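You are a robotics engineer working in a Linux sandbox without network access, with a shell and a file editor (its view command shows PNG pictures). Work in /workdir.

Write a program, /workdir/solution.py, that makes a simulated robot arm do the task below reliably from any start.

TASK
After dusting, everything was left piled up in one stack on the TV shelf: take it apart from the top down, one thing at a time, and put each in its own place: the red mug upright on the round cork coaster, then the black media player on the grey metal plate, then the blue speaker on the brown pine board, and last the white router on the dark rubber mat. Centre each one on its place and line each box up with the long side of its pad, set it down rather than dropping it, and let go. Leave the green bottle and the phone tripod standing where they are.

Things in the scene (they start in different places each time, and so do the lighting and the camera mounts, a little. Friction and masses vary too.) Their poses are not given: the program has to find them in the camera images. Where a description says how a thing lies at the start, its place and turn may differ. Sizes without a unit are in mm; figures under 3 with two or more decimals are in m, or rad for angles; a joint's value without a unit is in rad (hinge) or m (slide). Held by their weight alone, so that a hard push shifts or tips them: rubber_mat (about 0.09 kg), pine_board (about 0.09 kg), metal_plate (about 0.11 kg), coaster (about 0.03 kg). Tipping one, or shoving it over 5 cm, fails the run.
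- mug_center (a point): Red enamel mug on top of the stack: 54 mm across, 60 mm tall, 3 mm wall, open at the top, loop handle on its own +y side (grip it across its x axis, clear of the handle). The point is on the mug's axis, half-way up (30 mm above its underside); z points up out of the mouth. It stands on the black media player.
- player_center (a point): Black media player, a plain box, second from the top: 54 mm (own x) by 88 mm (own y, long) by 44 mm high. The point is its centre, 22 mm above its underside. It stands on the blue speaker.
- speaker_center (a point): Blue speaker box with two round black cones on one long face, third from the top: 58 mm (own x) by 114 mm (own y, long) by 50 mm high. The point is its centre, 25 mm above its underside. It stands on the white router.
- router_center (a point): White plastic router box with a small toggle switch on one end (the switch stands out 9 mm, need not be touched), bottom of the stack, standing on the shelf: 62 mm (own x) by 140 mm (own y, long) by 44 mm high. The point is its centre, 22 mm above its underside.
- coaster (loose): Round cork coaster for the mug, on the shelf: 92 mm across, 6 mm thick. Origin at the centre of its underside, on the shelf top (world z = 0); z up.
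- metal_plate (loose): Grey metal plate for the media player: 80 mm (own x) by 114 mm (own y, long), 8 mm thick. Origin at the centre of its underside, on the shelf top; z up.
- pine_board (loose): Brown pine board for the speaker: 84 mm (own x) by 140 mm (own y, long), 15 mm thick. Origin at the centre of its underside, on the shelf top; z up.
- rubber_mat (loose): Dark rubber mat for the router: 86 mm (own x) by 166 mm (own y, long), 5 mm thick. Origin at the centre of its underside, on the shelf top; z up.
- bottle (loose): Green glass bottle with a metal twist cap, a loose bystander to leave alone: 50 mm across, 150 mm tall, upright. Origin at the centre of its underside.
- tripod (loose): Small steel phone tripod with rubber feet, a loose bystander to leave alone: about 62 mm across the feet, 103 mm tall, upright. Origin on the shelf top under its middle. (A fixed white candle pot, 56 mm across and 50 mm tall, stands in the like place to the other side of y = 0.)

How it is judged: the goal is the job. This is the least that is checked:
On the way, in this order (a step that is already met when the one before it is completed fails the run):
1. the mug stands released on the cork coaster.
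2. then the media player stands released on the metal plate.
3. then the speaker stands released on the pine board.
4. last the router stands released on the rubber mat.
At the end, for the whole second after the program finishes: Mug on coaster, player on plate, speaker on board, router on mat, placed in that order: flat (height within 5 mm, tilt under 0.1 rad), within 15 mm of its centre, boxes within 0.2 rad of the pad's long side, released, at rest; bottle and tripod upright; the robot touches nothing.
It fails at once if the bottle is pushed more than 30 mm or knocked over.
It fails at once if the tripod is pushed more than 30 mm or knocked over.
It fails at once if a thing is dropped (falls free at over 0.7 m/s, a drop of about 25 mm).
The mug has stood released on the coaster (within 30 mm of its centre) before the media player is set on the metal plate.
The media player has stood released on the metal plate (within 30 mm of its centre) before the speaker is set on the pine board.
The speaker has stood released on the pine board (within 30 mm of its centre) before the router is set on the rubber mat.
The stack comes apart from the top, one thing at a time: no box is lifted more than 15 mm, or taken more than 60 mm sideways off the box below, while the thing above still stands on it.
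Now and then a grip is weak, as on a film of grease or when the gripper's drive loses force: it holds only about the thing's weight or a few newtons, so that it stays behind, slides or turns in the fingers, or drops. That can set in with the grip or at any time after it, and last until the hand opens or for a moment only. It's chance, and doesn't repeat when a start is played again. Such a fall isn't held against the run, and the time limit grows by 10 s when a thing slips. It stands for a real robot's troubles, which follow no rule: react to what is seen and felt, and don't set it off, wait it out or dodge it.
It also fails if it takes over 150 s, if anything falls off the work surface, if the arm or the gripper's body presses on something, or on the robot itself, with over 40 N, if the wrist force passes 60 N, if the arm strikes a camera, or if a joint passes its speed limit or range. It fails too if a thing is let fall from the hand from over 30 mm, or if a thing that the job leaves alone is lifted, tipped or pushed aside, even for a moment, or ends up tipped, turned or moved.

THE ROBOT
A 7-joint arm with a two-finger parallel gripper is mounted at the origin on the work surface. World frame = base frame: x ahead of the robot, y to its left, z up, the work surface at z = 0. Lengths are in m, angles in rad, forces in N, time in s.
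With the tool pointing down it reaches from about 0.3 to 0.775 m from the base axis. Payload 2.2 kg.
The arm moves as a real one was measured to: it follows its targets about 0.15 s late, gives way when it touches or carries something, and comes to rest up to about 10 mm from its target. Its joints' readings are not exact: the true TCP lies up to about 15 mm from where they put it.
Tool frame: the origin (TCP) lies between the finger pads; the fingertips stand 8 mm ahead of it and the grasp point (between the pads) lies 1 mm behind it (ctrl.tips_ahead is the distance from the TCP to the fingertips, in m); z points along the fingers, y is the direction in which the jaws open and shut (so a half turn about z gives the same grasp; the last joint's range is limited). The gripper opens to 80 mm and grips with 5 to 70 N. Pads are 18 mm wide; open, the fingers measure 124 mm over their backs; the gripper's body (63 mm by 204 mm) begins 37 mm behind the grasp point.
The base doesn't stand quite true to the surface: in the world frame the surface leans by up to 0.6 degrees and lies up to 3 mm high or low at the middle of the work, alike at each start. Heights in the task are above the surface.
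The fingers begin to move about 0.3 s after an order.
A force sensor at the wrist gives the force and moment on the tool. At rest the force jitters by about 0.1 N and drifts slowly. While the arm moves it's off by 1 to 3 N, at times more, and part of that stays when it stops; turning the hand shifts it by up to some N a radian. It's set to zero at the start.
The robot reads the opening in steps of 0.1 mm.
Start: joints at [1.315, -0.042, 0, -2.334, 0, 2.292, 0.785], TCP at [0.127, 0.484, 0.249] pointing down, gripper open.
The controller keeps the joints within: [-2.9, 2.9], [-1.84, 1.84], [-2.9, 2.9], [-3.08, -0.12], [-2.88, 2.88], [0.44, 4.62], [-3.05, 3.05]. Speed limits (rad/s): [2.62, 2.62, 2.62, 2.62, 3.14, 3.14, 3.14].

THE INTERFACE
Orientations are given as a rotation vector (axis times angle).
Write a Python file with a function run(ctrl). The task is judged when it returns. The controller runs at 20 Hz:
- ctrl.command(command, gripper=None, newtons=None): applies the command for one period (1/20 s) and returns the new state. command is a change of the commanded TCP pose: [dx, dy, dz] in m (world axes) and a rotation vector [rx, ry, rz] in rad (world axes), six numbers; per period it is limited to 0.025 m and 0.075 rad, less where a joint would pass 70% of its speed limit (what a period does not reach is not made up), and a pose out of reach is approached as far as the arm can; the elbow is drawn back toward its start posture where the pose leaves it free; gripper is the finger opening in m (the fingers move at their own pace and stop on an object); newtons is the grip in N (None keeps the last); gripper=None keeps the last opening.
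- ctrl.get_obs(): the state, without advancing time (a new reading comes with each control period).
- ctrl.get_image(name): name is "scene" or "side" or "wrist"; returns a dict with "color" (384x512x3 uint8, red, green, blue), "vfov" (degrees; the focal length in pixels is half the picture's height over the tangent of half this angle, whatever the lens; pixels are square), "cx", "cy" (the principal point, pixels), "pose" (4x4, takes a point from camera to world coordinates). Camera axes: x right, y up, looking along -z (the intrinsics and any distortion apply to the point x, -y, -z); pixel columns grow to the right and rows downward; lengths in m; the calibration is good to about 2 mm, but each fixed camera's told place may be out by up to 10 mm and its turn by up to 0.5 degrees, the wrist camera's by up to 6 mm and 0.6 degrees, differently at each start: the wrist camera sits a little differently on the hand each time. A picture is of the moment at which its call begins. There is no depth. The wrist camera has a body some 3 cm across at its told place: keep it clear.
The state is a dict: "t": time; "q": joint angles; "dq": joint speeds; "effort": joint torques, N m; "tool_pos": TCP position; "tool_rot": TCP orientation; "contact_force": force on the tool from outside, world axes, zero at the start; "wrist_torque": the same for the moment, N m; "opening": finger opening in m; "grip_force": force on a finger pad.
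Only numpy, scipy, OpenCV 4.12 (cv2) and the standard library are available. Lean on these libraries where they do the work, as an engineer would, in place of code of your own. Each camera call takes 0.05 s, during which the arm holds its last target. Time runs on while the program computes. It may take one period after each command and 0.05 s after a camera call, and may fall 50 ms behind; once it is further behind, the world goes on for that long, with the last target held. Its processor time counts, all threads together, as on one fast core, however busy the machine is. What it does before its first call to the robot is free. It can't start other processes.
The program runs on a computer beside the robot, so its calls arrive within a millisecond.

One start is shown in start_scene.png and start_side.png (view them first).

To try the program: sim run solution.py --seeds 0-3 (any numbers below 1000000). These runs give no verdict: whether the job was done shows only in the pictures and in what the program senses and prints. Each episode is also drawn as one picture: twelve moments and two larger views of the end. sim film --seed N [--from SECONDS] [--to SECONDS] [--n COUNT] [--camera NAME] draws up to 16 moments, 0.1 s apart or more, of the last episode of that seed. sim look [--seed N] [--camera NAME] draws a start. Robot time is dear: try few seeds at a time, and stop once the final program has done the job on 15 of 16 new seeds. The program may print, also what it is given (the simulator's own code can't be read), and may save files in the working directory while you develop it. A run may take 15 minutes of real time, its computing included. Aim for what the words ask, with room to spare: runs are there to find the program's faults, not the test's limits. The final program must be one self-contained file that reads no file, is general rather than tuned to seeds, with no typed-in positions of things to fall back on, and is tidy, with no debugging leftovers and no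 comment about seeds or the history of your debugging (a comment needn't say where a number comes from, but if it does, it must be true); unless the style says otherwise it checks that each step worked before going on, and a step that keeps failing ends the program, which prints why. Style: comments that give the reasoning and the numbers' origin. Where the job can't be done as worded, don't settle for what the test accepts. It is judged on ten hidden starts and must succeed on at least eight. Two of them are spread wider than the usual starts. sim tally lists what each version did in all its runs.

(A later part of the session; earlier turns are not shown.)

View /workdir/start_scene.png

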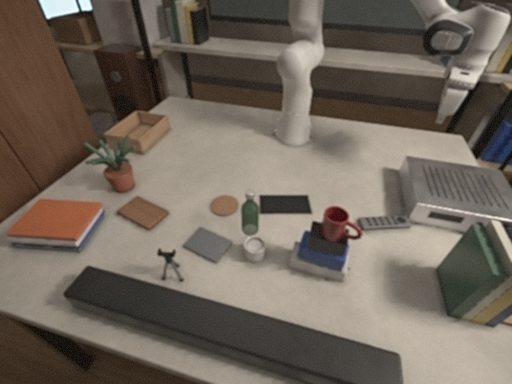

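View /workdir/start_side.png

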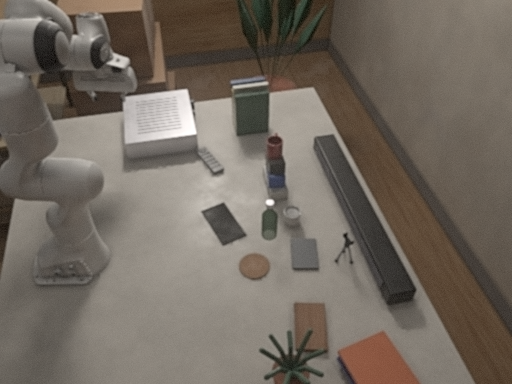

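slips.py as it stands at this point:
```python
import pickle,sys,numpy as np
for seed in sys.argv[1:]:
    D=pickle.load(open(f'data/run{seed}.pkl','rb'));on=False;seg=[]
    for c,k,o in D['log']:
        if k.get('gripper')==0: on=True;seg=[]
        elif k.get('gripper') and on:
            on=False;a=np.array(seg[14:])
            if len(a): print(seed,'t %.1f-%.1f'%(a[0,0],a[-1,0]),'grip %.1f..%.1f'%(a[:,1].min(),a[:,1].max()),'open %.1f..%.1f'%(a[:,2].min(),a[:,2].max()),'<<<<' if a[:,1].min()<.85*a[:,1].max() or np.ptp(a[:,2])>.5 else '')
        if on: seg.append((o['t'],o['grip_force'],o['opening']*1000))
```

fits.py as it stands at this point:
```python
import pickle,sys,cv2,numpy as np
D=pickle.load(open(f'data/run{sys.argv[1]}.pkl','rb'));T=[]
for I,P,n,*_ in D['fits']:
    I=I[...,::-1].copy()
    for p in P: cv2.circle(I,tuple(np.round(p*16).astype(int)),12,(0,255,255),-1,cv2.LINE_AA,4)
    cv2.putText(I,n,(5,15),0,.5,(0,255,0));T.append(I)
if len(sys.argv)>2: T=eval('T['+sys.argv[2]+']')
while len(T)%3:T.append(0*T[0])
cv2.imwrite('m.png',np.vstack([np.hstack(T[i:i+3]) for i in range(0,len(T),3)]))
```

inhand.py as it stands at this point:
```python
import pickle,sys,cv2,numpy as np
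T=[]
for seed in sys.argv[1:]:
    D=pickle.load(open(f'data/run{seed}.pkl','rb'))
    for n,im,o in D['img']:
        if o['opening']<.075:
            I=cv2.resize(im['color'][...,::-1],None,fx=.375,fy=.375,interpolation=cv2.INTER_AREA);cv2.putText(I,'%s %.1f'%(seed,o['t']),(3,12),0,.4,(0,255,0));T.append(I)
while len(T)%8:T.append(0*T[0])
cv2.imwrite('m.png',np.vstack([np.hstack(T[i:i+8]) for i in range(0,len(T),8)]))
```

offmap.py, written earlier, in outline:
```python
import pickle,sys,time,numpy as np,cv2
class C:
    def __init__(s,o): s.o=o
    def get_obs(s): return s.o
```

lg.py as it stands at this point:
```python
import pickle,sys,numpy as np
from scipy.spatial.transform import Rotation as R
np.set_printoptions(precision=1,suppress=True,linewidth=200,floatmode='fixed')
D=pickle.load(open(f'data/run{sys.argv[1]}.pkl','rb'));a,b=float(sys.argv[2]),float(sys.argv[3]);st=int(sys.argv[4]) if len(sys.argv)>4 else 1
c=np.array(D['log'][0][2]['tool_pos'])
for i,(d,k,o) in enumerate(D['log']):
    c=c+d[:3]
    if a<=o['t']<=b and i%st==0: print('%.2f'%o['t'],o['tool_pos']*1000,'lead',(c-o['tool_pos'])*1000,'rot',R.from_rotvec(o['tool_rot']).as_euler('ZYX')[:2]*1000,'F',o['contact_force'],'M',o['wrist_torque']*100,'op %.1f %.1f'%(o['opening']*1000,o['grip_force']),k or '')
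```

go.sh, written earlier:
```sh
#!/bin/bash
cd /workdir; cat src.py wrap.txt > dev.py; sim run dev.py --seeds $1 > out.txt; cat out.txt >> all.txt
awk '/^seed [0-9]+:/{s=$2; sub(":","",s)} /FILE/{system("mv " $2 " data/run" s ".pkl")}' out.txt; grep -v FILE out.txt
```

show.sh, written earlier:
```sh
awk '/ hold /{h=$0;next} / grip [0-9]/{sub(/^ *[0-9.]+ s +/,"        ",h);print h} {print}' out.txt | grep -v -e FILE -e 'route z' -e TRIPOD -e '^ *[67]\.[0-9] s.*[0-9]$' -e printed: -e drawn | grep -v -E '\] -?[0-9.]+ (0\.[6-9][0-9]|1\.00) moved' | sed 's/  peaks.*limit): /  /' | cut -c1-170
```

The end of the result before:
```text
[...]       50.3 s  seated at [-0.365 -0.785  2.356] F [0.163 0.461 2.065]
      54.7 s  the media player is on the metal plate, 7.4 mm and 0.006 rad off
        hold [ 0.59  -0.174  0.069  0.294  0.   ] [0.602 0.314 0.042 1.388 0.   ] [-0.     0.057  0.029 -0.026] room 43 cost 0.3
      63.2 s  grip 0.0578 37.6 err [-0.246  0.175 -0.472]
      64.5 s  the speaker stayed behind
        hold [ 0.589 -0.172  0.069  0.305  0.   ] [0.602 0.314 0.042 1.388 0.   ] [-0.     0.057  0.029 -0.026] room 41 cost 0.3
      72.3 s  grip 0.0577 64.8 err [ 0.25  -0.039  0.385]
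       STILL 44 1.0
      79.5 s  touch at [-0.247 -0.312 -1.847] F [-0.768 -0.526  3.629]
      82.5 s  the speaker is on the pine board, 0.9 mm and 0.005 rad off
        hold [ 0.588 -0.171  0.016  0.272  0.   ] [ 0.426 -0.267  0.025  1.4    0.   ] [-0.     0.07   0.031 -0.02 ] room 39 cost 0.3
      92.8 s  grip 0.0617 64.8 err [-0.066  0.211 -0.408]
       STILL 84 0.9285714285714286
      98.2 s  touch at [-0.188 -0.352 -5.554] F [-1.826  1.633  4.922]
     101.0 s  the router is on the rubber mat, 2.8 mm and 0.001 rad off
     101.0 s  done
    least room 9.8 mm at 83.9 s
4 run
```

```bash
cd /workdir; awk '/^seed 15/,/^seed 16/' out.txt | awk '$1>30' | cut -c1-180 | head -40; python3 slips.py 15 16 27 | grep '<<'; python3 fits.py 15 '5:14'; cp m.png m2.png; python3 inhand.py 16 27 15;  sim film --seed 15 --from 44 --to 73 --n 12 --camera scene; sim film --seed 27 --from 42 --to 51 --n 12 --camera side
```

View /workdir/m2.png

View /workdir/m.png

```text
seed 15: ran (75.12 s, 2.72 s of it while the program computed)
  peaks (forces smoothed over 0.04 s; joint_speed as a share of its limit): {'wrist_N': 4.33, 'joint_speed': 0.65}
  printed:
       TRIPOD [(array([ 0.672, -0.012]), np.int32(21)), (array([ 0.679, -0.042]), np.int32(12)), (array([0.362, 0.472]), np.int32(2))]
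       STILL 74 1.0
      30.9 s  mug [ 0.546 -0.214  0.067] 0.00 0.89 moved [-0.942  0.018 -0.338] from 0.17
      30.9 s  the mug is on the coaster, 0.9 mm and 0.000 rad off
      30.9 s     hold [0.498 0.134 0.122 0.29  0.75 ] [ 0.573 -0.071  0.034  1.815  0.75 ] [ 0.033  0.044  0.027 -0.026] room 5 cost 16.1
      33.7 s  metal plate [ 0.576 -0.031  0.009] 1.82 0.86 moved [11.396  7.662 -0.427] from 0.23
      33.7 s     hold [ 0.561  0.153  0.128  0.29  -0.75 ] [ 0.568  0.001  0.041  1.817 -0.75 ] [-0.033  0.044  0.027 -0.032] room 2 cost 19.8
      36.8 s  media player [0.531 0.147 0.134] 0.55 0.71 moved [ 1.159  3.419 -5.34 ] from 0.17
      36.8 s     hold [ 0.559  0.164  0.122  0.553 -0.75 ] [ 0.568  0.001  0.041  1.817 -0.75 ] [-0.033  0.044  0.027 -0.032] room 2 cost 19.5
      36.8 s     hold [ 0.559  0.164  0.122  0.553 -0.75 ] [ 0.568  0.001  0.041  1.817 -0.75 ] [-0.033  0.044  0.027 -0.032] room 2 cost 19.5
      41.1 s  grip 0.0538 64.5 err [-1.835 -0.353  0.96 ]
       STILL 25 1.0
      42.4 s  route z [0.17  0.15  0.147 0.147 0.147 0.147 0.147 0.165 0.186]
      47.9 s  touch at [ 1.023 -0.465 -4.636] F [-1.161  0.78   3.518]
      53.2 s  media player [ 0.577 -0.04   0.052] 1.85 0.83 moved [ 0.506 -8.949 -1.393] from 0.18
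      53.2 s     hold [ 0.586 -0.072  0.04  -1.289 -0.75 ] [ 0.568  0.001  0.041  1.817 -0.75 ] [-0.033  0.044  0.027 -0.032] room -1 cost 38.4
      57.6 s  media player [ 0.58  -0.035  0.052] 1.87 0.60 moved [ 2.772  5.78  -0.009] from 0.23
      57.6 s     hold [ 0.589 -0.066  0.04   1.867  0.9  ] [ 0.584 -0.063  0.041  1.817  0.9  ] [ 0.033  0.044  0.027 -0.032] room 1 cost 44.6
      61.5 s  media player [ 0.577 -0.041  0.051] 1.86 0.87 moved [-2.806 -6.588 -1.02 ] from 0.18
      61.5 s     hold [ 0.586 -0.073  0.039 -1.286 -0.75 ] [ 0.568  0.001  0.041  1.817 -0.75 ] [-0.033  0.044  0.027 -0.032] room -0 cost 37.6
      65.6 s  media player [ 0.579 -0.035  0.052] 1.85 0.62 moved [2.191 6.25  1.582] from 0.23
      65.6 s     hold [ 0.588 -0.067  0.04   1.847  0.9  ] [ 0.584 -0.063  0.041  1.817  0.9  ] [ 0.033  0.044  0.027 -0.032] room 2 cost 43.6
      69.4 s  media player [ 0.577 -0.041  0.051] 1.85 0.91 moved [-2.202 -6.053 -1.658] from 0.18
      69.4 s     hold [ 0.586 -0.073  0.039 -1.288 -0.75 ] [ 0.568  0.001  0.041  1.817 -0.75 ] [-0.033  0.044  0.027 -0.032] room -0 cost 37.6
      73.5 s  media player [ 0.579 -0.035  0.052] 1.84 0.69 moved [1.912 5.463 1.032] from 0.23
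      73.5 s     hold [ 0.587 -0.067  0.04  -1.306 -0.75 ] [ 0.568  0.001  0.041  1.817 -0.75 ] [-0.033  0.044  0.027 -0.032] room -3 cost 41.3
      73.5 s  giving up: no way to move the media player without touching the bottle or the tripod
    least room 0.5 mm at 49.3 s
    FILE data/r_216623888.pkl
seed 16: ran (114.07 s, 3.82 s of it while the program computed)
seed 15 drawn, picture: /workdir/pics/film_49_15.png
seed 16 drawn, picture: /workdir/pics/film_49_16.png
27 t 63.2-64.5 grip 0.0..37.6 open 17.1..57.9 <<<<
picture: /workdir/pics/part_2_15.png
picture: /workdir/pics/part_3_27.png
```

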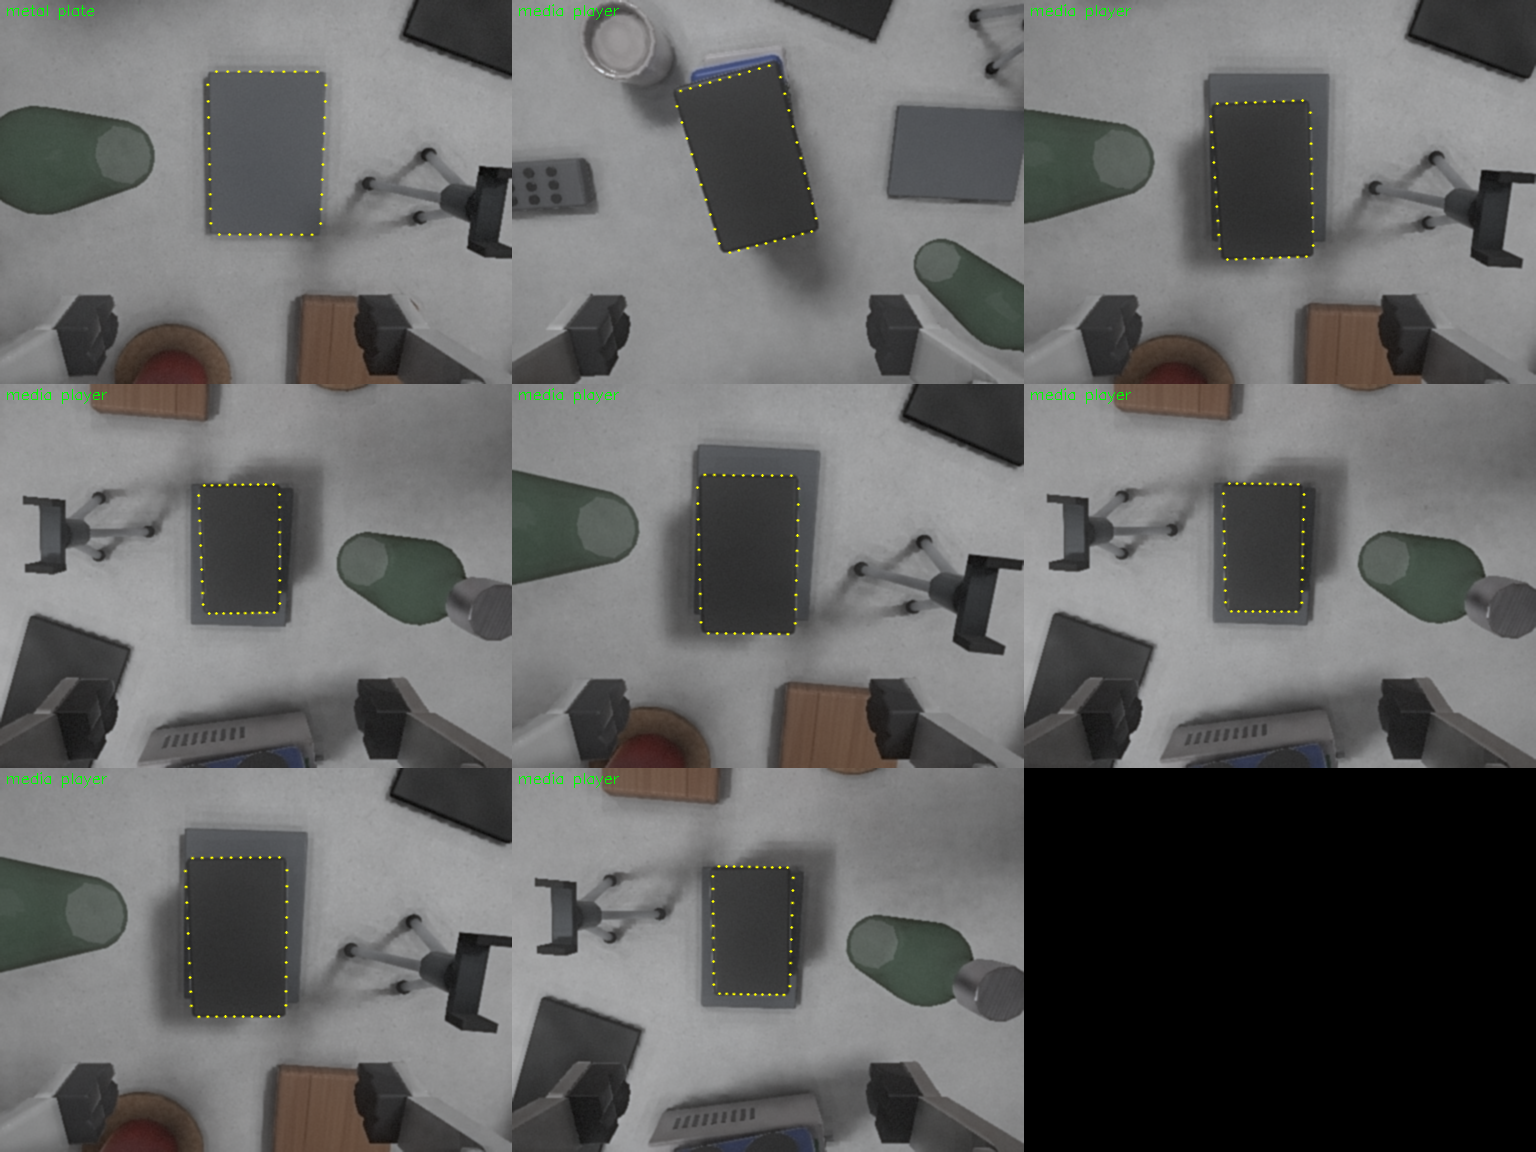

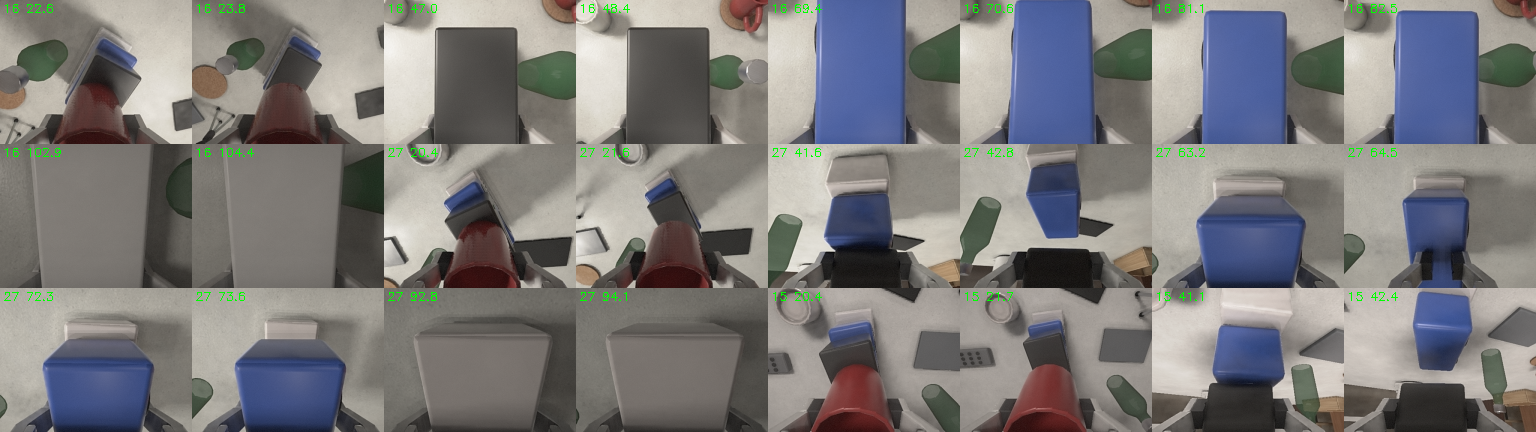

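```bash
cd /workdir; cat > wire.py <<'E'
import sys
from offmap import *
T=[]
for seed,t in [a.split(':') for a in sys.argv[1:]]:
    D,j,V=load(seed);I=D['img'][2:];a=int(np.argmin([abs(i[2]['t']-float(t)) for i in I]))
    f=[f for f in D['fits'] if np.linalg.norm(f[5]-V[a-1].centre)<1e-4][0];sh={s.name:s for s,_ in JOBS}[f[2]]
    P=np.array([[x*sh.length/2,y*sh.width/2,-z*sh.height] for x in(-1,1) for y in(-1,1) for z in(0,1)])@turn(f[4]).T+f[3]
    for b in (a,a+1):
        im=(255*(I[b][1]['color'][...,::-1]/255.)**.6).astype(np.uint8).copy()
        for p in range(8):
            for q in (1,2,4):
                if p&q==0:
                    for u in V[a].project(np.linspace(P[p],P[p|q],30)):
                        if np.abs(u).max()<2000: cv2.circle(im,tuple(np.round(u).astype(int)),1,(0,255,255),-1)
        cv2.putText(im,f'{seed} {t}',(3,14),0,.5,(0,255,0));T.append(im)
cv2.imwrite('m.png',np.vstack([np.hstack(T[i:i+4]) for i in range(0,len(T),4)]))
E
python3 wire.py 27:41.6 15:41.1 16:69.4 16:47 18:39.9 18:70.8 >/dev/null; python3 lg.py 27 42.8 48 4 | cut -c1-28,54-;  python3 lg.py 15 47.6 50 2
```

View /workdir/m.png

```text
42.99 [ 617.3 -172.0  160.6]t [153.7 593.2] F [-0.6 -0.3 -2.7] M [  15.1 -124.1    1.9] op 53.7 64.7 
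43.19 [ 617.7 -165.9  156.4]t [171.8 598.1] F [-0.8 -1.3 -2.1] M [   7.8 -116.7    6.5] op 53.7 64.7 
43.39 [ 626.8 -138.6  143.1]t [244.8 591.7] F [-1.7 -2.8 -3.4] M [  17.8 -123.7    3.5] op 53.7 64.7 
43.59 [639.0 -95.5 135.6] le376.5 591.2] F [ 1.3  1.0 -2.6] M [  40.9 -115.1   -1.2] op 53.7 64.7 
43.79 [647.6 -52.4 134.4] le531.8 593.2] F [ 1.4  2.2 -1.5] M [  60.0 -117.1    3.4] op 53.7 64.7 
43.99 [640.9 -13.1 131.7] let [693.0 601.8] F [ 0.5  0.9 -3.9] M [  85.6 -106.4    0.8] op 53.7 64.7 
44.19 [625.1  20.3 142.2] let [842.1 606.3] F [-0.6 -0.6 -6.5] M [ 93.4 -90.4   3.3] op 53.7 64.7 
44.39 [603.4  52.2 155.1] let [988.7 604.1] F [ 1.2 -1.0 -1.7] M [ 95.3 -70.8   2.8] op 53.7 64.7 
44.59 [577.9  86.2 148.2] let [1143.2  602.4] F [-1.5  0.7 -1.7] M [109.9 -52.9  -0.3] op 53.7 64.7 
44.79 [556.8 120.4 134.5] le1300.7  601.2] F [-0.9  0.5 -3.2] M [126.6 -35.8  -0.8] op 53.7 64.7 
44.99 [544.4 146.5 132.5] le1422.2  600.2] F [-0.7  1.8 -4.2] M [134.2 -16.7  -1.2] op 53.7 64.7 
45.19 [541.4 151.4 134.1] le1469.5  597.3] F [-0.8  0.6 -2.4] M [126.4 -12.6  -0.7] op 53.7 64.7 
45.39 [543.5 147.2 133.6] le1478.8  595.5] F [-0.1 -0.3 -2.9] M [119.3 -14.9   2.3] op 53.7 64.7 
45.59 [543.9 149.7 134.0] le1487.7  597.7] F [ 0.3  0.5 -2.8] M [125.7 -12.6   1.0] op 53.7 64.7 
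45.79 [543.8 150.8 134.7] le1492.6  604.1] F [-0.7 -0.0 -2.5] M [125.3 -10.7   0.4] op 53.7 64.7 
45.99 [544.8 150.3 135.3] le1494.4  607.9] F [-0.2  0.3 -2.7] M [125.2  -9.8   0.4] op 53.7 64.7 
46.19 [545.6 150.8 135.7] le1494.2  608.3] F [ 0.0 -0.0 -2.5] M [125.3 -10.2   2.6] op 53.7 64.7 
46.39 [544.9 151.2 135.6] le1491.9  605.8] F [-0.2  0.2 -2.7] M [124.8  -9.3   0.9] op 53.7 64.7 
46.59 [544.5 151.2 134.9] le1491.8  603.1] F [ 0.3 -0.1 -2.2] M [122.8 -14.0   2.2] op 53.7 64.7 
46.79 [541.2 150.5 129.5] le1494.2  597.8] F [-0.6 -0.3 -2.5] M [122.4  -6.9  -1.5] op 53.7 64.7 
46.99 [541.5 149.8 117.5] let [1501.8  594.3] F [ 0.9  1.1 -1.5] M [120.1 -11.4   1.4] op 53.7 64.7 
47.19 [540.8 148.9  99.5] let [1515.3  594.7] F [-0.4 -0.3 -2.5] M [123.8  -8.3   0.8] op 53.7 64.7 
47.39 [541.6 149.6  84.3] let [1514.6  596.2] F [-0.9  0.2 -1.5] M [122.7 -11.1   0.3] op 53.7 64.7 
47.59 [542.6 150.8  68.9] let [1506.7  597.3] F [-0.5  0.1 -3.2] M [124.1  -9.5   0.1] op 53.7 64.7 
47.79 [543.5 151.1  53.0] le1499.6  598.6] F [ 0.2 -0.2 -2.3] M [125.0 -11.7   1.2] op 53.7 64.7 
47.99 [545.4 151.6  43.8] le1494.3  600.2] F [ 1.3  0.4 -0.4] M [103.5  -0.3   7.9] op 53.7 64.7 
47.63 [568.9   0.3  38.4] lead [ 6.7 -0.6 -2.8] rot [1820.5  753.8] F [ 0.2 -0.1 -2.5] M [140.6  36.2   1.6] op 53.8 64.5 
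47.73 [569.1   0.2  37.2] lead [ 6.3 -0.3 -3.6] rot [1821.0  755.8] F [-0.6  0.3  0.2] M [92.5 38.3 -9.1] op 53.8 64.5 
47.83 [569.4   0.1  36.8] lead [ 5.8  0.0 -5.3] rot [1820.6  758.5] F [-0.7  0.3  0.8] M [83.5 36.3 -9.2] op 53.8 64.5 
47.93 [569.3   0.3  36.2] lead [ 5.7  0.0 -5.8] rot [1820.5  760.6] F [-0.7  0.9  2.0] M [ 61.1  35.3 -13.5] op 53.8 64.4 {'gripper': 0.08, 'newtons': 65}
48.03 [569.3   0.4  35.7] lead [ 5.7 -0.1 -5.3] rot [1820.4  762.7] F [-1.2  0.9  3.0] M [ 43.5  40.7 -19.9] op 53.8 64.4 
48.13 [569.4   0.3  35.8] lead [ 5.5  0.0 -5.4] rot [1821.1  764.9] F [-0.9  0.7  2.2] M [ 57.3  37.5 -16.3] op 53.8 64.4 
48.23 [569.7   0.3  35.5] lead [ 5.3  0.0 -5.1] rot [1821.7  764.8] F [ 0.1 -0.1  0.3] M [98.4 26.0  0.4] op 55.9 0.0 
48.33 [570.0   0.2  34.3] lead [ 5.0  0.2 -3.9] rot [1822.1  762.4] F [ 0.2  0.1 -0.5] M [98.3 28.3  0.6] op 64.6 0.0 
48.43 [570.2  -0.3  33.6] lead [ 4.8  0.6 -3.1] rot [1821.7  761.7] F [-0.1 -0.2 -0.2] M [96.8 26.7  0.8] op 74.5 0.0 
48.53 [570.4  -0.3  33.4] lead [ 4.6  0.6 -3.0] rot [1820.5  761.5] F [-0.1 -0.3 -0.3] M [97.8 26.7  1.8] op 79.3 0.0 
48.63 [570.6   0.0  33.6] lead [ 4.4  0.3 -3.2] rot [1819.1  761.7] F [-0.3 -0.4  0.3] M [98.3 28.3  1.3] op 79.9 0.0 
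48.73 [570.7   0.2  33.8] lead [ 4.3  0.1 -3.3] rot [1817.7  762.0] F [-0.0 -0.2  0.3] M [97.5 27.1  2.0] op 80.0 0.0 
48.83 [570.7   0.2  33.8] lead [ 2.9 -0.2 -1.7] rot [1816.2  762.3] F [-0.3 -0.1  0.1] M [98.2 26.6  4.1] op 80.0 0.0 
48.93 [570.6   0.2  33.9] lead [ 1.5 -1.4  1.2] rot [1810.6  761.4] F [-0.5  0.2  0.4] M [98.6 26.0  1.2] op 80.0 0.0 
49.03 [570.5  -0.3  34.2] lead [-1.6 -3.8  2.9] rot [1803.8  760.7] F [-0.1 -0.2 -0.0] M [98.8 28.2  1.4] op 80.0 0.0 
49.13 [570.7  -1.7  34.8] lead [-2.2 -2.4  7.3] rot [1797.6  761.1] F [ 0.5  0.2 -0.0] M [98.2 24.8  1.7] op 80.0 0.0 
49.23 [570.9  -3.2  35.6] lead [-2.9 -0.3 13.7] rot [1796.8  761.8] F [ 0.2  0.0 -0.1] M [98.6 25.5 -0.3] op 80.0 0.0 
49.33 [572.1  -3.1  38.4] lead [-4.7  0.5 20.0] rot [1799.2  760.7] F [-0.4 -0.3 -1.4] M [100.7  29.2  -1.3] op 80.0 0.0 
49.43 [574.8  -1.5  45.3] lead [-8.3 -0.2 24.0] rot [1801.6  758.0] F [ 0.0  0.1 -1.2] M [101.1  25.2   2.8] op 80.0 0.0 
49.53 [576.4  -0.2  55.8] lead [-11.2  -0.8  24.5] rot [1803.9  757.5] F [-0.2 -0.0  0.8] M [99.0 24.7  3.2] op 80.0 0.0 
49.63 [576.2   0.7  67.9] lead [-12.6  -1.4  23.4] rot [1806.4  757.2] F [-0.1 -1.1  0.6] M [96.0 25.6  2.7] op 80.0 0.0 
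49.73 [574.6   1.3  80.0] lead [-12.6  -1.7  22.3] rot [1809.1  756.5] F [-0.6 -0.2 -1.2] M [95.7 24.8  2.9] op 80.0 0.0 
49.83 [572.7   1.5  91.5] lead [-11.8  -2.1  21.8] rot [1811.8  755.5] F [ 0.4 -0.1 -0.3] M [95.6 25.8  1.9] op 80.0 0.0 
49.93 [571.1   1.4 102.7] lead [-11.0  -2.2  21.6] rot [1814.0  754.7] F [-0.4  0.3 -0.4] M [96.1 26.5  1.6] op 80.0 0.0 
Traceback (most recent call last):
  File "/workdir/wire.py", line 6, in <module>
    f=[f for f in D['fits'] if np.linalg.norm(f[5]-V[a-1].centre)<1e-4][0];sh={s.name:s for s,_ in JOBS}[f[2]]
                                                                              ~~~~~~~~~~~~~~~~~~~~~~~~~~^^^^^^
KeyError: 'metal plate'
```

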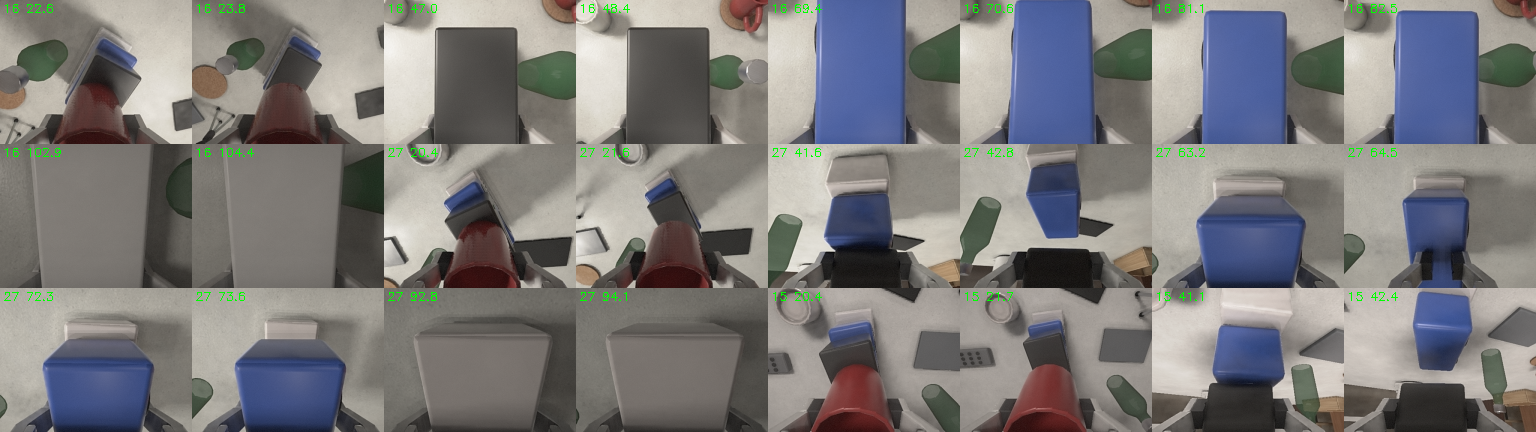

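```bash
cd /workdir && cat -n src.py | sed -n 1,520p
```

```bash
cd /workdir && cat -n src.py | sed -n 520,1100p
```

```bash
cd /workdir && cat go.sh show.sh wrap.txt fault.py; sim tally | tail -40
```

```text
     1	"""Take the stack on the TV shelf apart and set each thing on its own pad.
     2	
     3	The wrist camera first surveys the shelf from above. Then, for each thing in
     4	turn, it measures the pad and the thing from close by, the hand carries the
     5	thing over and feels it down onto the pad, and a last look checks the result.
     6	The close looks matter: the joint readings are up to 15 mm out, but nearly the
     7	same error applies to a look and to the grasp just below it, so it cancels.
     8	
     9	Units are m, rad, N and s. A "yaw" is the direction of a thing's long side (or
    10	of the mug's handle), or of the tool's x axis, which is where the camera sits.
    11	"""
    12	from dataclasses import dataclass, replace
    13	from functools import cache
    14	from itertools import product
    15	
    16	import cv2
    17	import numpy as np
    18	from scipy.ndimage import maximum_filter1d, uniform_filter1d
    19	from scipy.optimize import least_squares
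    20	from scipy.spatial.distance import cdist
    21	from scipy.spatial.transform import Rotation
    22	
    23	cv2.setNumThreads(1)  # the time of all threads is charged, so more gain nothing
    24	
    25	
    26	class Failure(Exception):
    27	    """A step could not be done; the message says why."""
    28	
    29	
    30	@dataclass(frozen=True)
    31	class Shape:
    32	    """An upright box or cylinder. All sizes are from the task description."""
    33	    name: str
    34	    length: float
    35	    width: float
    36	    height: float
    37	    colour: str
    38	    round: bool = False
    39	
    40	
    41	MUG = Shape("mug", 0.054, 0.054, 0.060, "red", round=True)
    42	PLAYER = Shape("media player", 0.088, 0.054, 0.044, "black")
    43	SPEAKER = Shape("speaker", 0.114, 0.058, 0.050, "blue")
    44	ROUTER = Shape("router", 0.140, 0.062, 0.044, "white")
    45	COASTER = Shape("coaster", 0.092, 0.092, 0.006, "brown", round=True)
    46	PLATE = Shape("metal plate", 0.114, 0.080, 0.008, "grey")
    47	BOARD = Shape("pine board", 0.140, 0.084, 0.015, "brown")
    48	MAT = Shape("rubber mat", 0.166, 0.086, 0.005, "black")
    49	BOTTLE = Shape("bottle", 0.050, 0.050, 0.150, "green", round=True)
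    50	TRIPOD = Shape("tripod", 0.062, 0.062, 0.103, "black", round=True)
    51	CANDLE = Shape("candle pot", 0.056, 0.056, 0.050, "white", round=True)
    52	CLAMP_HEIGHT = 0.095  # the middle of the black phone clamp on top of the tripod
    53	JOBS = ((MUG, COASTER), (PLAYER, PLATE), (SPEAKER, BOARD), (ROUTER, MAT))
    54	
    55	
    56	@dataclass
    57	class Body:
    58	    """A shape as it stands in the world; `top` is the centre of its top face."""
    59	    shape: Shape
    60	    top: np.ndarray
    61	    yaw: float = 0.0
    62	    seen_from: float = None  # the hand's yaw at the close look that measured it
    63	
    64	
    65	def wrap(angle, period=2 * np.pi):
    66	    return (angle + period / 2) % period - period / 2
    67	
    68	
    69	def turn(yaw):
    70	    c, s = np.cos(yaw), np.sin(yaw)
    71	    return np.array([[c, -s, 0], [s, c, 0], [0, 0, 1]])
    72	
    73	
    74	def outline(shape, count):
    75	    """Points round the top face and their outward normals, in the shape's frame."""
    76	    if shape.round:
    77	        a = np.arange(count) * 2 * np.pi / count
    78	        normals = np.c_[np.cos(a), np.sin(a), 0 * a]
    79	        return normals * shape.width / 2, normals
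    80	    half = np.array([shape.length, shape.width, 0]) / 2
    81	    along = np.linspace(-0.85, 0.85, count // 4)[:, None]  # corners may be rounded
    82	    normals = np.array([[1.0, 0, 0], [0, 1, 0], [-1, 0, 0], [0, -1, 0]])
    83	    points = [(n + along * np.array([n[1], n[0], 0])) * half for n in normals]
    84	    return np.vstack(points), np.repeat(normals, count // 4, axis=0)
    85	
    86	
    87	# ---------------------------------------------------------------- vision
    88	
    89	def colour_mask(rgb, colour):
    90	    """Pixels of a named colour, in a picture scaled so that the shelf is (1, 1, 1).
    91	
    92	    The limits lie between the values seen for the things and for what surrounds them.
    93	    """
    94	    r, g, b = rgb[..., 0], rgb[..., 1], rgb[..., 2]
    95	    neutral = (r < 1.25 * b + 0.03) & (b < 1.3 * r + 0.03) & (g < 1.15 * r + 0.03)
    96	    if colour == "red":
    97	        return (r > 1.28 * g + 0.01) & (g - b < 0.25 * (r - g))
    98	    if colour == "brown":
    99	        return (r > 1.25 * b) & (r > 1.1 * g) & (b < 0.97 * g)
   100	    if colour == "blue":
   101	        return b > 1.4 * r + 0.03
   102	    if colour == "green":
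   103	        return (g - (r + b) / 2 > 0.025 * g + 0.008) & (g < 0.8)
   104	    if colour == "black":
   105	        return neutral & (g < 0.62)
   106	    if colour == "grey":
   107	        return neutral & (g > 0.22) & (g < 1.3) & (b > 0.98 * r - 0.01)
   108	    return neutral & (g > 0.5)
   109	
   110	
   111	class View:
   112	    """One picture with its camera model."""
   113	
   114	    def __init__(self, image, shelf_rgb, offset=(0, 0, 0)):
   115	        smooth = cv2.GaussianBlur(image["color"].astype(np.float32), (0, 0), 0.8)
   116	        self.rgb = smooth / np.float32(shelf_rgb)
   117	        height, width = smooth.shape[:2]
   118	        self.focal = height / 2 / np.tan(np.radians(image["vfov"]) / 2)
   119	        pose = np.array(image["pose"])
   120	        self.centre = pose[:3, 3] + pose[:3, :3] @ offset
   121	        k = np.array([[self.focal, 0, image["cx"]], [0, self.focal, image["cy"]], [0, 0, 1]])
   122	        self.matrix = k @ np.diag([1, -1, -1]) @ pose[:3, :3].T
   123	        self.clear = np.ones((height, width), np.float32)  # 0 where the fingers block the view
   124	
   125	    def project(self, points):
   126	        h = (points - self.centre) @ self.matrix.T
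   127	        return h[..., :2] / h[..., 2:]
   128	
   129	    def sample(self, picture, pixels):
   130	        return cv2.remap(picture, pixels.astype(np.float32), None, cv2.INTER_LINEAR)
   131	
   132	    def rectify(self, picture, grid, z):
   133	        """The picture as a map of the level plane at height z."""
   134	        cell_to_ray = np.c_[[0, grid.step, 0], [grid.step, 0, 0], np.r_[grid.low, z] - self.centre]
   135	        return cv2.warpPerspective(picture, self.matrix @ cell_to_ray, grid.size[::-1],
   136	                                   flags=cv2.INTER_LINEAR | cv2.WARP_INVERSE_MAP)
   137	
   138	    def silhouette(self, body):
   139	        rim = outline(body.shape, 48)[0] @ turn(body.yaw).T * 1.15 + body.top
   140	        pixels = self.project(np.vstack([rim, rim - [0, 0, body.shape.height]]))
   141	        mask = np.zeros(self.clear.shape, np.uint8)
   142	        return cv2.fillConvexPoly(mask, cv2.convexHull(pixels.astype(np.int32)), 1) > 0
   143	
   144	
   145	class Grid:
   146	    """Square cells over a rectangle of the shelf; rows run along x, columns along y."""
   147	
   148	    def __init__(self, low, high, step):
   149	        self.low, self.high, self.step = np.array(low, float), np.array(high, float), step
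   150	        self.size = tuple(int(n) + 1 for n in np.round((self.high - self.low) / step))
   151	
   152	    def cell(self, xy):
   153	        index = np.round((np.asarray(xy)[..., :2] - self.low) / self.step).astype(int)
   154	        index = np.clip(index, 0, np.array(self.size) - 1)
   155	        return index[..., 0], index[..., 1]
   156	
   157	    def point(self, row, col):
   158	        return self.low + self.step * np.stack([row, col], -1)
   159	
   160	
   161	def finger_marks(rgb):
   162	    """Columns of the two open pads' inner edges, and the row of their upper edges."""
   163	    grey = cv2.GaussianBlur(rgb.mean(2).astype(np.float32), (0, 0), 0.8)
   164	
   165	    def step_position(profile, first, last):
   166	        slope = np.abs(np.diff(profile))
   167	        peak = first + np.argmax(slope[first:last])
   168	        near = np.arange(peak - 3, peak + 4)
   169	        return np.average(near + 0.5, weights=slope[near] ** 2)
   170	
   171	    marks = []
   172	    for half in (grey, grey[:, ::-1]):
   173	        # Over 60 starts the edges lay at columns 115..165 from the side and rows 274..312.
   174	        top, left = 250, 60
   175	        patch = half[top:, left:200]
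   176	        dark = (patch < 0.6 * np.median(patch[:, -30:])).astype(np.uint8)
   177	        dark = cv2.morphologyEx(dark, cv2.MORPH_OPEN, np.ones((5, 5)))
   178	        count, labels, stats, _ = cv2.connectedComponentsWithStats(dark)
   179	        if count < 2:
   180	            return None
   181	        pad = 1 + np.argmax(stats[1:, cv2.CC_STAT_AREA])
   182	        col = stats[pad, cv2.CC_STAT_LEFT] + stats[pad, cv2.CC_STAT_WIDTH] - 1
   183	        row = int(np.mean(np.nonzero(labels[:, col - 1] == pad)))
   184	        if not (40 < col < 125 and 45 < row < 110):
   185	            return None
   186	        marks.append((left + step_position(patch[row - 3:row + 4].mean(0), col - 3, col + 4),
   187	                      top + step_position(patch[:, col - 22:col - 10].mean(1), row - 38, row - 22)))
   188	    (u_left, v_left), (u_right, v_right) = marks
   189	    return u_left, grey.shape[1] - 1 - u_right, (v_left + v_right) / 2
   190	
   191	
   192	def camera_offset(shots):
   193	    """How far the wrist camera sits from its told place, along its own axes.
   194	
   195	    The told place is up to 6 mm out, too much for 9 mm of room each side of the
   196	    router. The open fingers are in every picture and show the error directly.
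   197	    """
   198	    marks = [m for m in (finger_marks(image["color"]) for image, _ in shots) if m]
   199	    if not marks:
   200	        raise Failure("the wrist camera does not show the fingers")
   201	    image, state = shots[0]
   202	    half = state["opening"] / 2
   203	    # The marks in the tool frame, from their mean place in the pictures of 60 starts.
   204	    points = np.array([[-0.0061, -half, 0.008], [-0.0061, half, 0.008], [0.0065, 0, 0.008]])
   205	    points = Rotation.from_rotvec(state["tool_rot"]).apply(points) + state["tool_pos"]
   206	
   207	    def misfit(offset):
   208	        pixels = View(image, (1, 1, 1), offset).project(points)
   209	        return pixels[[0, 1, 2], [0, 0, 1]] - np.median(marks, axis=0)
   210	
   211	    return least_squares(misfit, np.zeros(3), x_scale=1e-3).x, np.median(marks, axis=0)
   212	
   213	
   214	def match_outline(view, shape, grid, z):
   215	    """For each cell, how well (0..1) the top face fits there at height z, and at which yaw.
   216	
   217	    A point of the outline counts if the picture has an edge along it and the
   218	    right colour just inside. Edges, not brightness, tell a pad from a shadow.
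   219	    """
   220	    margin = int(np.hypot(shape.length, shape.width) / 2 / grid.step) + 2
   221	    wide = Grid(grid.low - margin * grid.step,
   222	                grid.point(*grid.size) + (margin - 1) * grid.step, grid.step)
   223	    rgb = view.rectify(view.rgb, wide, z)
   224	    clear = cv2.erode(view.rectify(view.clear, wide, z), np.ones((3, 3))) > 0.99
   225	    inside = colour_mask(rgb, shape.colour).astype(np.float32)
   226	    tone = np.sqrt(rgb)  # evens out the noise between dark and light parts
   227	    gx, gy = cv2.Sobel(tone, -1, 0, 1) / 4, cv2.Sobel(tone, -1, 1, 0) / 4
   228	    xx, xy, yy = (gx * gx).sum(2), (gx * gy).sum(2), (gy * gy).sum(2)
   229	    edges = []
   230	    for a in np.arange(16) * np.pi / 8:
   231	        c, s = np.cos(a), np.sin(a)
   232	        across = np.abs(c * c * xx + 2 * c * s * xy + s * s * yy)
   233	        along = np.abs(xx + yy - across)
   234	        edge = np.clip((np.sqrt(across) - np.sqrt(along) - 0.02) / 0.10, 0, 1) * clear
   235	        edge = np.maximum(edge, 0.8 * cv2.dilate(edge, np.ones((3, 3))))
   236	        behind = np.roll(inside, np.round([2.4 * c, 2.4 * s]).astype(int), (0, 1))
   237	        edges.append((255 * edge * behind).astype(np.uint8))
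   238	
   239	    rows, cols = grid.size
   240	    points, normals = outline(shape, 40)
   241	    best, best_yaw = np.zeros(grid.size, np.uint16), np.zeros(grid.size)
   242	    for yaw in [0.0] if shape.round else np.radians(np.arange(0, 180, 4)):
   243	        cells = margin + np.round((points @ turn(yaw).T)[:, :2] / grid.step).astype(int)
   244	        bins = np.round((np.arctan2(normals[:, 1], normals[:, 0]) + yaw) * 8 / np.pi).astype(int)
   245	        total = np.zeros(grid.size, np.uint16)
   246	        for (i, j), k in zip(cells, bins % 16):
   247	            total += edges[k][i:i + rows, j:j + cols]
   248	        best_yaw[total > best] = yaw
   249	        best = np.maximum(best, total)
   250	    core = int(0.7 * shape.width / grid.step) | 1
   251	    filled = cv2.blur(inside, (core, core))[margin:margin + rows, margin:margin + cols]
   252	    return best / (255.0 * len(points)) * np.minimum(1, 0.3 + filled), best_yaw
   253	
   254	
   255	HUES = {"red": np.array([1, -1, 0]), "brown": np.array([1, 0, -1]), "blue": np.array([-1, 0, 1])}
   256	
   257	
   258	def edge_offsets(view, shape, here, out, reach):
   259	    """How many pixels along `out` the shape's edge lies from each point, and whether one was seen."""
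   260	    steps = np.arange(-reach, reach + 0.1, 0.25)
   261	    line = here[:, None] + steps[:, None] * out[:, None]
   262	
   263	    def along_sides(picture, shift):  # averaged with the neighbours on the same side, against noise
   264	        values = view.sample(picture, line + shift * out[:, None])
   265	        sides = values.reshape((1 if shape.round else 4, -1) + values.shape[1:])
   266	        return uniform_filter1d(sides, 9, axis=1).reshape(values.shape)
   267	
   268	    inner, outer = along_sides(view.rgb, -1), along_sides(view.rgb, 1)
   269	    change = np.sqrt(np.abs(outer)) - np.sqrt(np.abs(inner))
   270	    jump = np.linalg.norm(change, axis=2)
   271	    if shape.colour in HUES:  # shadows and the mug's inner rim have no step in hue
   272	        hue = np.maximum((inner - outer) @ HUES[shape.colour], 0)
   273	        jump *= (hue / (hue.max(1, keepdims=True) + 0.01)) ** 2
   274	    elif shape is PLATE:  # as dark as its own shadow, but a little bluer
   275	        jump = np.hypot(jump, 4 * np.maximum(change @ [1, 0, -1], 0))
   276	    jump *= along_sides(colour_mask(view.rgb, shape.colour).astype(np.float32), -3)
   277	    jump *= view.sample(view.clear, line) > 0.99
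   278	    if shape in (PLATE, MAT, PLAYER):  # plain tops amid shadow: the innermost clear step is the edge
   279	        clear = jump > np.maximum(0.2 * jump.max(1, keepdims=True), 0.03)
   280	        pick = np.argmax(clear & (jump == maximum_filter1d(jump, 17, axis=1)), axis=1)
   281	    else:
   282	        pick = np.argmax(jump * (1 - 0.3 * (steps / reach) ** 2), axis=1)
   283	    return steps[pick], jump.max(1) > 0.03
   284	
   285	
   286	def fit_outline(view, body, z_range):
   287	    """Refine a body's place to a fraction of a pixel; its known size gives its distance.
   288	
   289	    Returns the body and the share of its outline that lies on an edge.
   290	    """
   291	    points, normals = outline(body.shape, 200)
   292	    start = np.r_[body.top, body.yaw]
   293	
   294	    def pixels(p, swell=0.0):
   295	        centre = np.r_[p[:2], np.clip(p[2], *z_range)]
   296	        return view.project((points + swell * normals) @ turn(0 if body.shape.round else p[3]).T + centre)
   297	
   298	    def misfit(p):
   299	        gaps = ((pixels(p) - here) * out).sum(1) - offsets
   300	        return np.r_[gaps[seen], (p - start) / [0.02, 0.02, 0.02, 0.3]]  # a weak pull to the start
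   301	
   302	    pose = start.copy()
   303	    pose[2] = np.clip(pose[2], z_range[0] + 0.003, z_range[1] - 0.003)
   304	    # From a wide search with a lenient loss to a narrow one that ignores stray edges.
   305	    for reach, tolerance in ((12, 4.0), (9, 2.0), (6, 1.0), (4, 0.7)):
   306	        here = pixels(pose)
   307	        out = pixels(pose, 0.001) - here
   308	        out /= np.linalg.norm(out, axis=1, keepdims=True)
   309	        offsets, seen = edge_offsets(view, body.shape, here, out, reach)
   310	        if seen.mean() < 0.25:
   311	            return body, 0.0
   312	        result = least_squares(misfit, pose, loss="cauchy", f_scale=tolerance, x_scale=[1e-3, 1e-3, 1e-3, 1e-2])
   313	        pose = result.x
   314	        pose[2] = np.clip(pose[2], z_range[0] + 1e-4, z_range[1] - 1e-4)
   315	    return Body(body.shape, pose[:3], pose[3]), np.sum(np.abs(result.fun[:-4]) < 1.5) / len(points)
   316	
   317	
   318	def find_near(view, shape, xy, heights, radius):
   319	    """The best fit of a top face within `radius` of xy, and its score (0..1)."""
   320	    grid = Grid(xy[:2] - radius, xy[:2] + radius, 0.002)
   321	    best, best_score = None, -1.0
   322	    for z in heights:
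   323	        score, yaw = match_outline(view, shape, grid, z)
   324	        cell = np.unravel_index(np.argmax(score), score.shape)
   325	        if score[cell] > best_score:
   326	            best, best_score = Body(shape, np.r_[grid.point(*cell), z], yaw[cell]), score[cell]
   327	    body, support = fit_outline(view, best, (min(heights), max(heights)))
   328	    return body, min(best_score, support)
   329	
   330	
   331	# All the arm can reach ahead of it, with room for the hand around it.
   332	REACH = Grid((0.22, -0.48), (0.82, 0.48), 0.003)
   333	MAP = Grid((0.10, -0.70), (0.95, 0.70), 0.004)
   334	
   335	
   336	def find_anywhere(views, shape, z, avoid=()):
   337	    """The place in reach where several views agree on a top face at height z."""
   338	    matches = [match_outline(view, shape, REACH, z) for view in views]
   339	    # The views disagree by some mm, so each one's score is spread before they are added.
   340	    spread = np.sort([cv2.dilate(score, np.ones((7, 7))) for score, _ in matches], axis=0)
   341	    joint = (2 * spread[-1] + spread[-2]) / 3
   342	    for body in avoid:  # so that, say, the mat cannot be taken for the plate
   343	        row, col = REACH.cell(body.top)
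   344	        cv2.circle(joint, (int(col), int(row)), int(0.06 / REACH.step), 0, -1)
   345	    near = joint >= 0.95 * joint.max()
   346	    score, yaw = max(matches, key=lambda match: match[0][near].max())
   347	    cell = np.unravel_index(np.argmax(score * near), score.shape)
   348	    return Body(shape, np.r_[REACH.point(*cell), z], yaw[cell]), joint.max()
   349	
   350	
   351	def carve(evidence, z):
   352	    """Cells at height z that are marked in every view that sees them, and get two votes.
   353	
   354	    `evidence` holds (view, marked pixels, pixels that tell nothing, votes) for each view.
   355	    """
   356	    votes, veto = np.zeros(MAP.size, int), np.zeros(MAP.size, bool)
   357	    for view, marked, blind, weight in evidence:
   358	        sees = view.rectify(view.clear * ~blind, MAP, z) > 0.99
   359	        hit = view.rectify(marked, MAP, z) > 0
   360	        veto |= sees & ~hit
   361	        votes += weight * (sees & hit)
   362	    return (votes >= 2) & ~veto
   363	
   364	
   365	def grown(mask, pixels):
   366	    return cv2.dilate(mask.astype(np.uint8), np.ones((pixels, pixels)))
   367	
   368	
   369	def green_patches(view):
   370	    """Green areas, without the specks of colour noise that black things have."""
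   371	    green = colour_mask(cv2.blur(view.rgb, (5, 5)), "green").astype(np.uint8)
   372	    return cv2.morphologyEx(green, cv2.MORPH_OPEN, np.ones((5, 5))) > 0
   373	
   374	
   375	def tripod_candidates(views, known, candle):
   376	    """Small dark things at the height of the tripod's clamp, the likeliest first."""
   377	    evidence = []
   378	    for view in views:
   379	        # Against its own surroundings, so that shadows and large dark things do not count.
   380	        grey = np.clip(view.rgb[..., 1] * 150, 0, 255).astype(np.uint8)
   381	        dark = (grey < 0.6 * cv2.medianBlur(grey, 41)) & (grown(green_patches(view), 9) == 0)
   382	        blind = np.any([view.silhouette(body) for body in known], axis=0)
   383	        evidence.append((view, grown(dark & ~blind, 7), blind, 1))
   384	    clamp = carve(evidence, CLAMP_HEIGHT).astype(np.uint8)
   385	    _, _, stats, centres = cv2.connectedComponentsWithStats(clamp)
   386	    spots = MAP.point(centres[1:, 1], centres[1:, 0])
   387	    fits = np.all((spots > REACH.low) & (spots < REACH.high), axis=1)
   388	    fits &= stats[1:, 2:4].max(1) * MAP.step < 1.3 * TRIPOD.width
   389	    # The task puts the tripod roughly opposite the candle pot, across y = 0.
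   390	    stray = np.linalg.norm(spots - candle.top[:2] * [1, -1], axis=1)
   391	    order = [k for k in np.argsort(-stats[1:, cv2.CC_STAT_AREA] * np.exp(-stray / 0.25)) if fits[k]]
   392	    print("   TRIPOD", [(spots[k], stats[k + 1, 4]) for k in order[:3]])  # DBG
   393	    return [Body(TRIPOD, np.r_[spots[k], TRIPOD.height]) for k in order[:3]]
   394	
   395	
   396	def tripod_cylinders(view, tripod, level):
   397	    """The tripod as seen from right above: its flat clamp over a cone of legs. None if it is not there."""
   398	    grid = Grid(tripod.top[:2] - 0.05, tripod.top[:2] + 0.05, 0.001)
   399	    grey = view.rectify(view.rgb[..., 1], grid, CLAMP_HEIGHT + level)
   400	    for limit in (0.55, 0.7, 0.42):  # the clamp has about 0.4 of the shelf's brightness, more if it gleams
   401	        dark = cv2.morphologyEx((grey < limit * np.median(grey)).astype(np.uint8), cv2.MORPH_OPEN, np.ones((6, 6)))
   402	        count, labels, stats, centres = cv2.connectedComponentsWithStats(dark)
   403	        middle = [k for k in range(1, count) if np.linalg.norm(centres[k] - np.array(grid.size) / 2) < 25]
   404	        if not middle:
   405	            continue
   406	        cells = grid.point(*np.nonzero(labels == max(middle, key=lambda k: stats[k, cv2.CC_STAT_AREA])))
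   407	        centre = cells.mean(0)
   408	        axis = np.linalg.svd(cells - centre, full_matrices=False)[2]
   409	        half_length, half_width = np.abs((cells - centre) @ axis.T).max(0)
   410	        if 0.017 < half_length < 0.027 and 0.006 < half_width < 0.014:  # it measures about 41 by 17 mm
   411	            break
   412	    else:
   413	        return None
   414	    clamp = [[*(centre + k * (half_length - 0.6 * half_width) * axis[0]), 1.15 * half_width, TRIPOD.height]
   415	             for k in np.linspace(-1, 1, 5)]
   416	    return np.array(clamp + [[*centre, 0.020, 0.070], [*centre, TRIPOD.width / 2 + 0.002, 0.035]])
   417	
   418	
   419	def find_clutter(views, vetoes, known):
   420	    """The bulky coloured or dark things round the work, as columns (x, y, radius, top).
   421	
   422	    Thin things are left out: the plant's leaves overhang the work, and brushing one does no harm.
   423	    """
   424	    evidence = []
   425	    for view in views:
   426	        blind = np.any([view.silhouette(body) for body in known], axis=0)
   427	        r, _, b = cv2.split(view.rgb)
   428	        dark = view.rgb.max(2) < 0.42  # shadows keep about half the shelf's brightness or more
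   429	        solid = ((green_patches(view) | dark | (r > 1.25 * b)) & ~blind).astype(np.uint8)
   430	        solid = cv2.morphologyEx(solid, cv2.MORPH_CLOSE, np.ones((3, 3)))
   431	        solid = cv2.morphologyEx(solid, cv2.MORPH_OPEN, cv2.getStructuringElement(cv2.MORPH_ELLIPSE, (21, 21)))
   432	        evidence.append((view, grown(solid, 3), blind, 2))  # near the edge, one view has to do
   433	    tops, standing = np.zeros(MAP.size), np.ones(MAP.size, bool)
   434	    for z in np.arange(0.03, 0.23, 0.015):
   435	        standing &= carve(evidence + vetoes, z)  # cells with nothing under them are only lines of sight
   436	        tops[standing] = z + 0.007
   437	    rows, cols = 3 * np.array(np.nonzero(tops[::3, ::3]))
   438	    return np.c_[MAP.point(rows, cols), np.full(len(rows), 0.010), tops[rows, cols]]
   439	
   440	
   441	def handle_yaw(view, mug):
   442	    """Direction of the mug's handle: the only red outside its wall, seen from above."""
   443	    angles = np.radians(np.arange(0, 360, 2))
   444	    radii = np.arange(0.033, 0.050, 0.002)
   445	    rays = np.c_[np.cos(angles), np.sin(angles), 0 * angles]
   446	    points = mug.top - [0, 0, 0.02] + radii[:, None, None] * rays
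   447	    red = view.sample(colour_mask(view.rgb, "red").astype(np.float32), view.project(points)).mean(0)
   448	    if red.max() < 0.4:
   449	        return None
   450	    near = np.abs(wrap(angles - angles[np.argmax(red)])) < 0.5
   451	    return np.angle(np.sum(red * near * np.exp(1j * angles)))
   452	
   453	
   454	def has_shifted(before, after, body):
   455	    """Whether a gripped body has slid or turned between two wrist pictures.
   456	
   457	    The camera rides on the hand, so a firm grip keeps the body's edges still in the
   458	    picture, whatever the light does. A slide of 3 mm moves them by about 6 pixels.
   459	    """
   460	    points, normals = (a @ turn(body.yaw).T for a in outline(body.shape, 200))
   461	    here = before.project(points + body.top)
   462	    out = before.project(points + body.top + 0.001 * normals) - here
   463	    out /= np.linalg.norm(out, axis=1, keepdims=True)
   464	    line = here[:, None] + np.arange(-20, 21)[:, None] * out[:, None]
   465	    shown = np.all((line > 2) & (line < np.array(before.clear.shape[::-1]) - 3), axis=2)[:, 1:-1]
   466	    if not shown.any():
   467	        return False
   468	    edges = []
   469	    for view in (before, after):
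   470	        tone = uniform_filter1d(np.sqrt(view.sample(view.rgb, line)), 5, axis=0)
   471	        edges.append(np.linalg.norm(tone[:, 2:] - tone[:, :-2], axis=2) * shown)
   472	    first, second = edges
   473	    rows = np.nonzero(first.max(1) > 0.08)[0]
   474	    peaks = (second == maximum_filter1d(second, 7, axis=1)) & (second > 0.025)
   475	    still = maximum_filter1d(peaks, 5, axis=1)[rows, first[rows].argmax(1)]
   476	    print("   STILL", len(rows), still.mean())  # DBG
   477	    return len(rows) >= 15 and still.mean() < 0.4  # firm grips usually keep 0.7 to 1, a slide about 0.3 or less
   478	
   479	
   480	# ---------------------------------------------------------------- planning
   481	# A hand pose is (x, y, z, yaw, pitch); pitch swings the fingers toward the camera's side.
   482	
   483	# The hand's parts in the tool frame: (x from, x to, half y, from, to up the hand from the TCP).
   484	# Fingers and body are from the robot's description. The camera is at its told place, taken
   485	# with its 30 mm body, 6 mm of error and a bracket. The wrist above is a generous guess.
   486	HAND_PARTS = ((-0.010, 0.010, 0.062, -0.008, 0.038),
   487	              (-0.032, 0.032, 0.102, 0.038, 0.110),
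   488	              (0.030, 0.100, 0.022, 0.063, 0.110),
   489	              (-0.055, 0.055, 0.055, 0.110, 0.160),
   490	              (-0.055, 0.055, 0.120, 0.160, 0.270))
   491	HANDLE_REACH = 0.060  # from the mug's axis, as measured in the wrist pictures
   492	
   493	
   494	@cache
   495	def hand_boxes(pitch, parts=HAND_PARTS):
   496	    """The pitched hand, cut into upright boxes: (centre x, half x, half y, underside above the TCP)."""
   497	    boxes, pitch = [], round(pitch, 2)
   498	    for x0, x1, half_y, h0, h1 in parts:
   499	        x, h = (a.ravel() for a in np.meshgrid(np.linspace(x0, x1, 40), np.linspace(h0, h1, 40)))
   500	        x, h = x * np.cos(pitch) - h * np.sin(pitch), x * np.sin(pitch) + h * np.cos(pitch)
   501	        cuts = np.linspace(x.min(), x.max(), 2 if pitch == 0 else 2 + int(np.ptp(x) / 0.012))
   502	        for a, b in zip(cuts, cuts[1:]):
   503	            boxes.append([(a + b) / 2, (b - a) / 2, half_y, h[(x >= a) & (x <= b)].min()])
   504	    return np.array(boxes)
   505	
   506	
   507	def cylinders(body):
   508	    """A body as a row of upright cylinders (x, y, radius, top) that cover it."""
   509	    shape = body.shape
   510	    if shape in (BOTTLE, TRIPOD, CANDLE):
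   511	        along, radii = np.zeros(1), np.array([shape.width / 2])
   512	    elif shape is MUG:
   513	        along, radii = np.array([0, HANDLE_REACH - 0.015]), np.array([shape.width / 2, 0.015])
   514	    else:
   515	        along = np.linspace(-0.5, 0.5, 5) * (shape.length - 0.7 * shape.width)
   516	        radii = np.full(5, 0.57 * shape.width)
   517	    return np.c_[body.top[:2] + along[:, None] * turn(body.yaw)[:2, 0], radii, 0 * radii + body.top[2]]
   518	
   519	
   520	def side_gaps(poses, boxes, obstacles):
```

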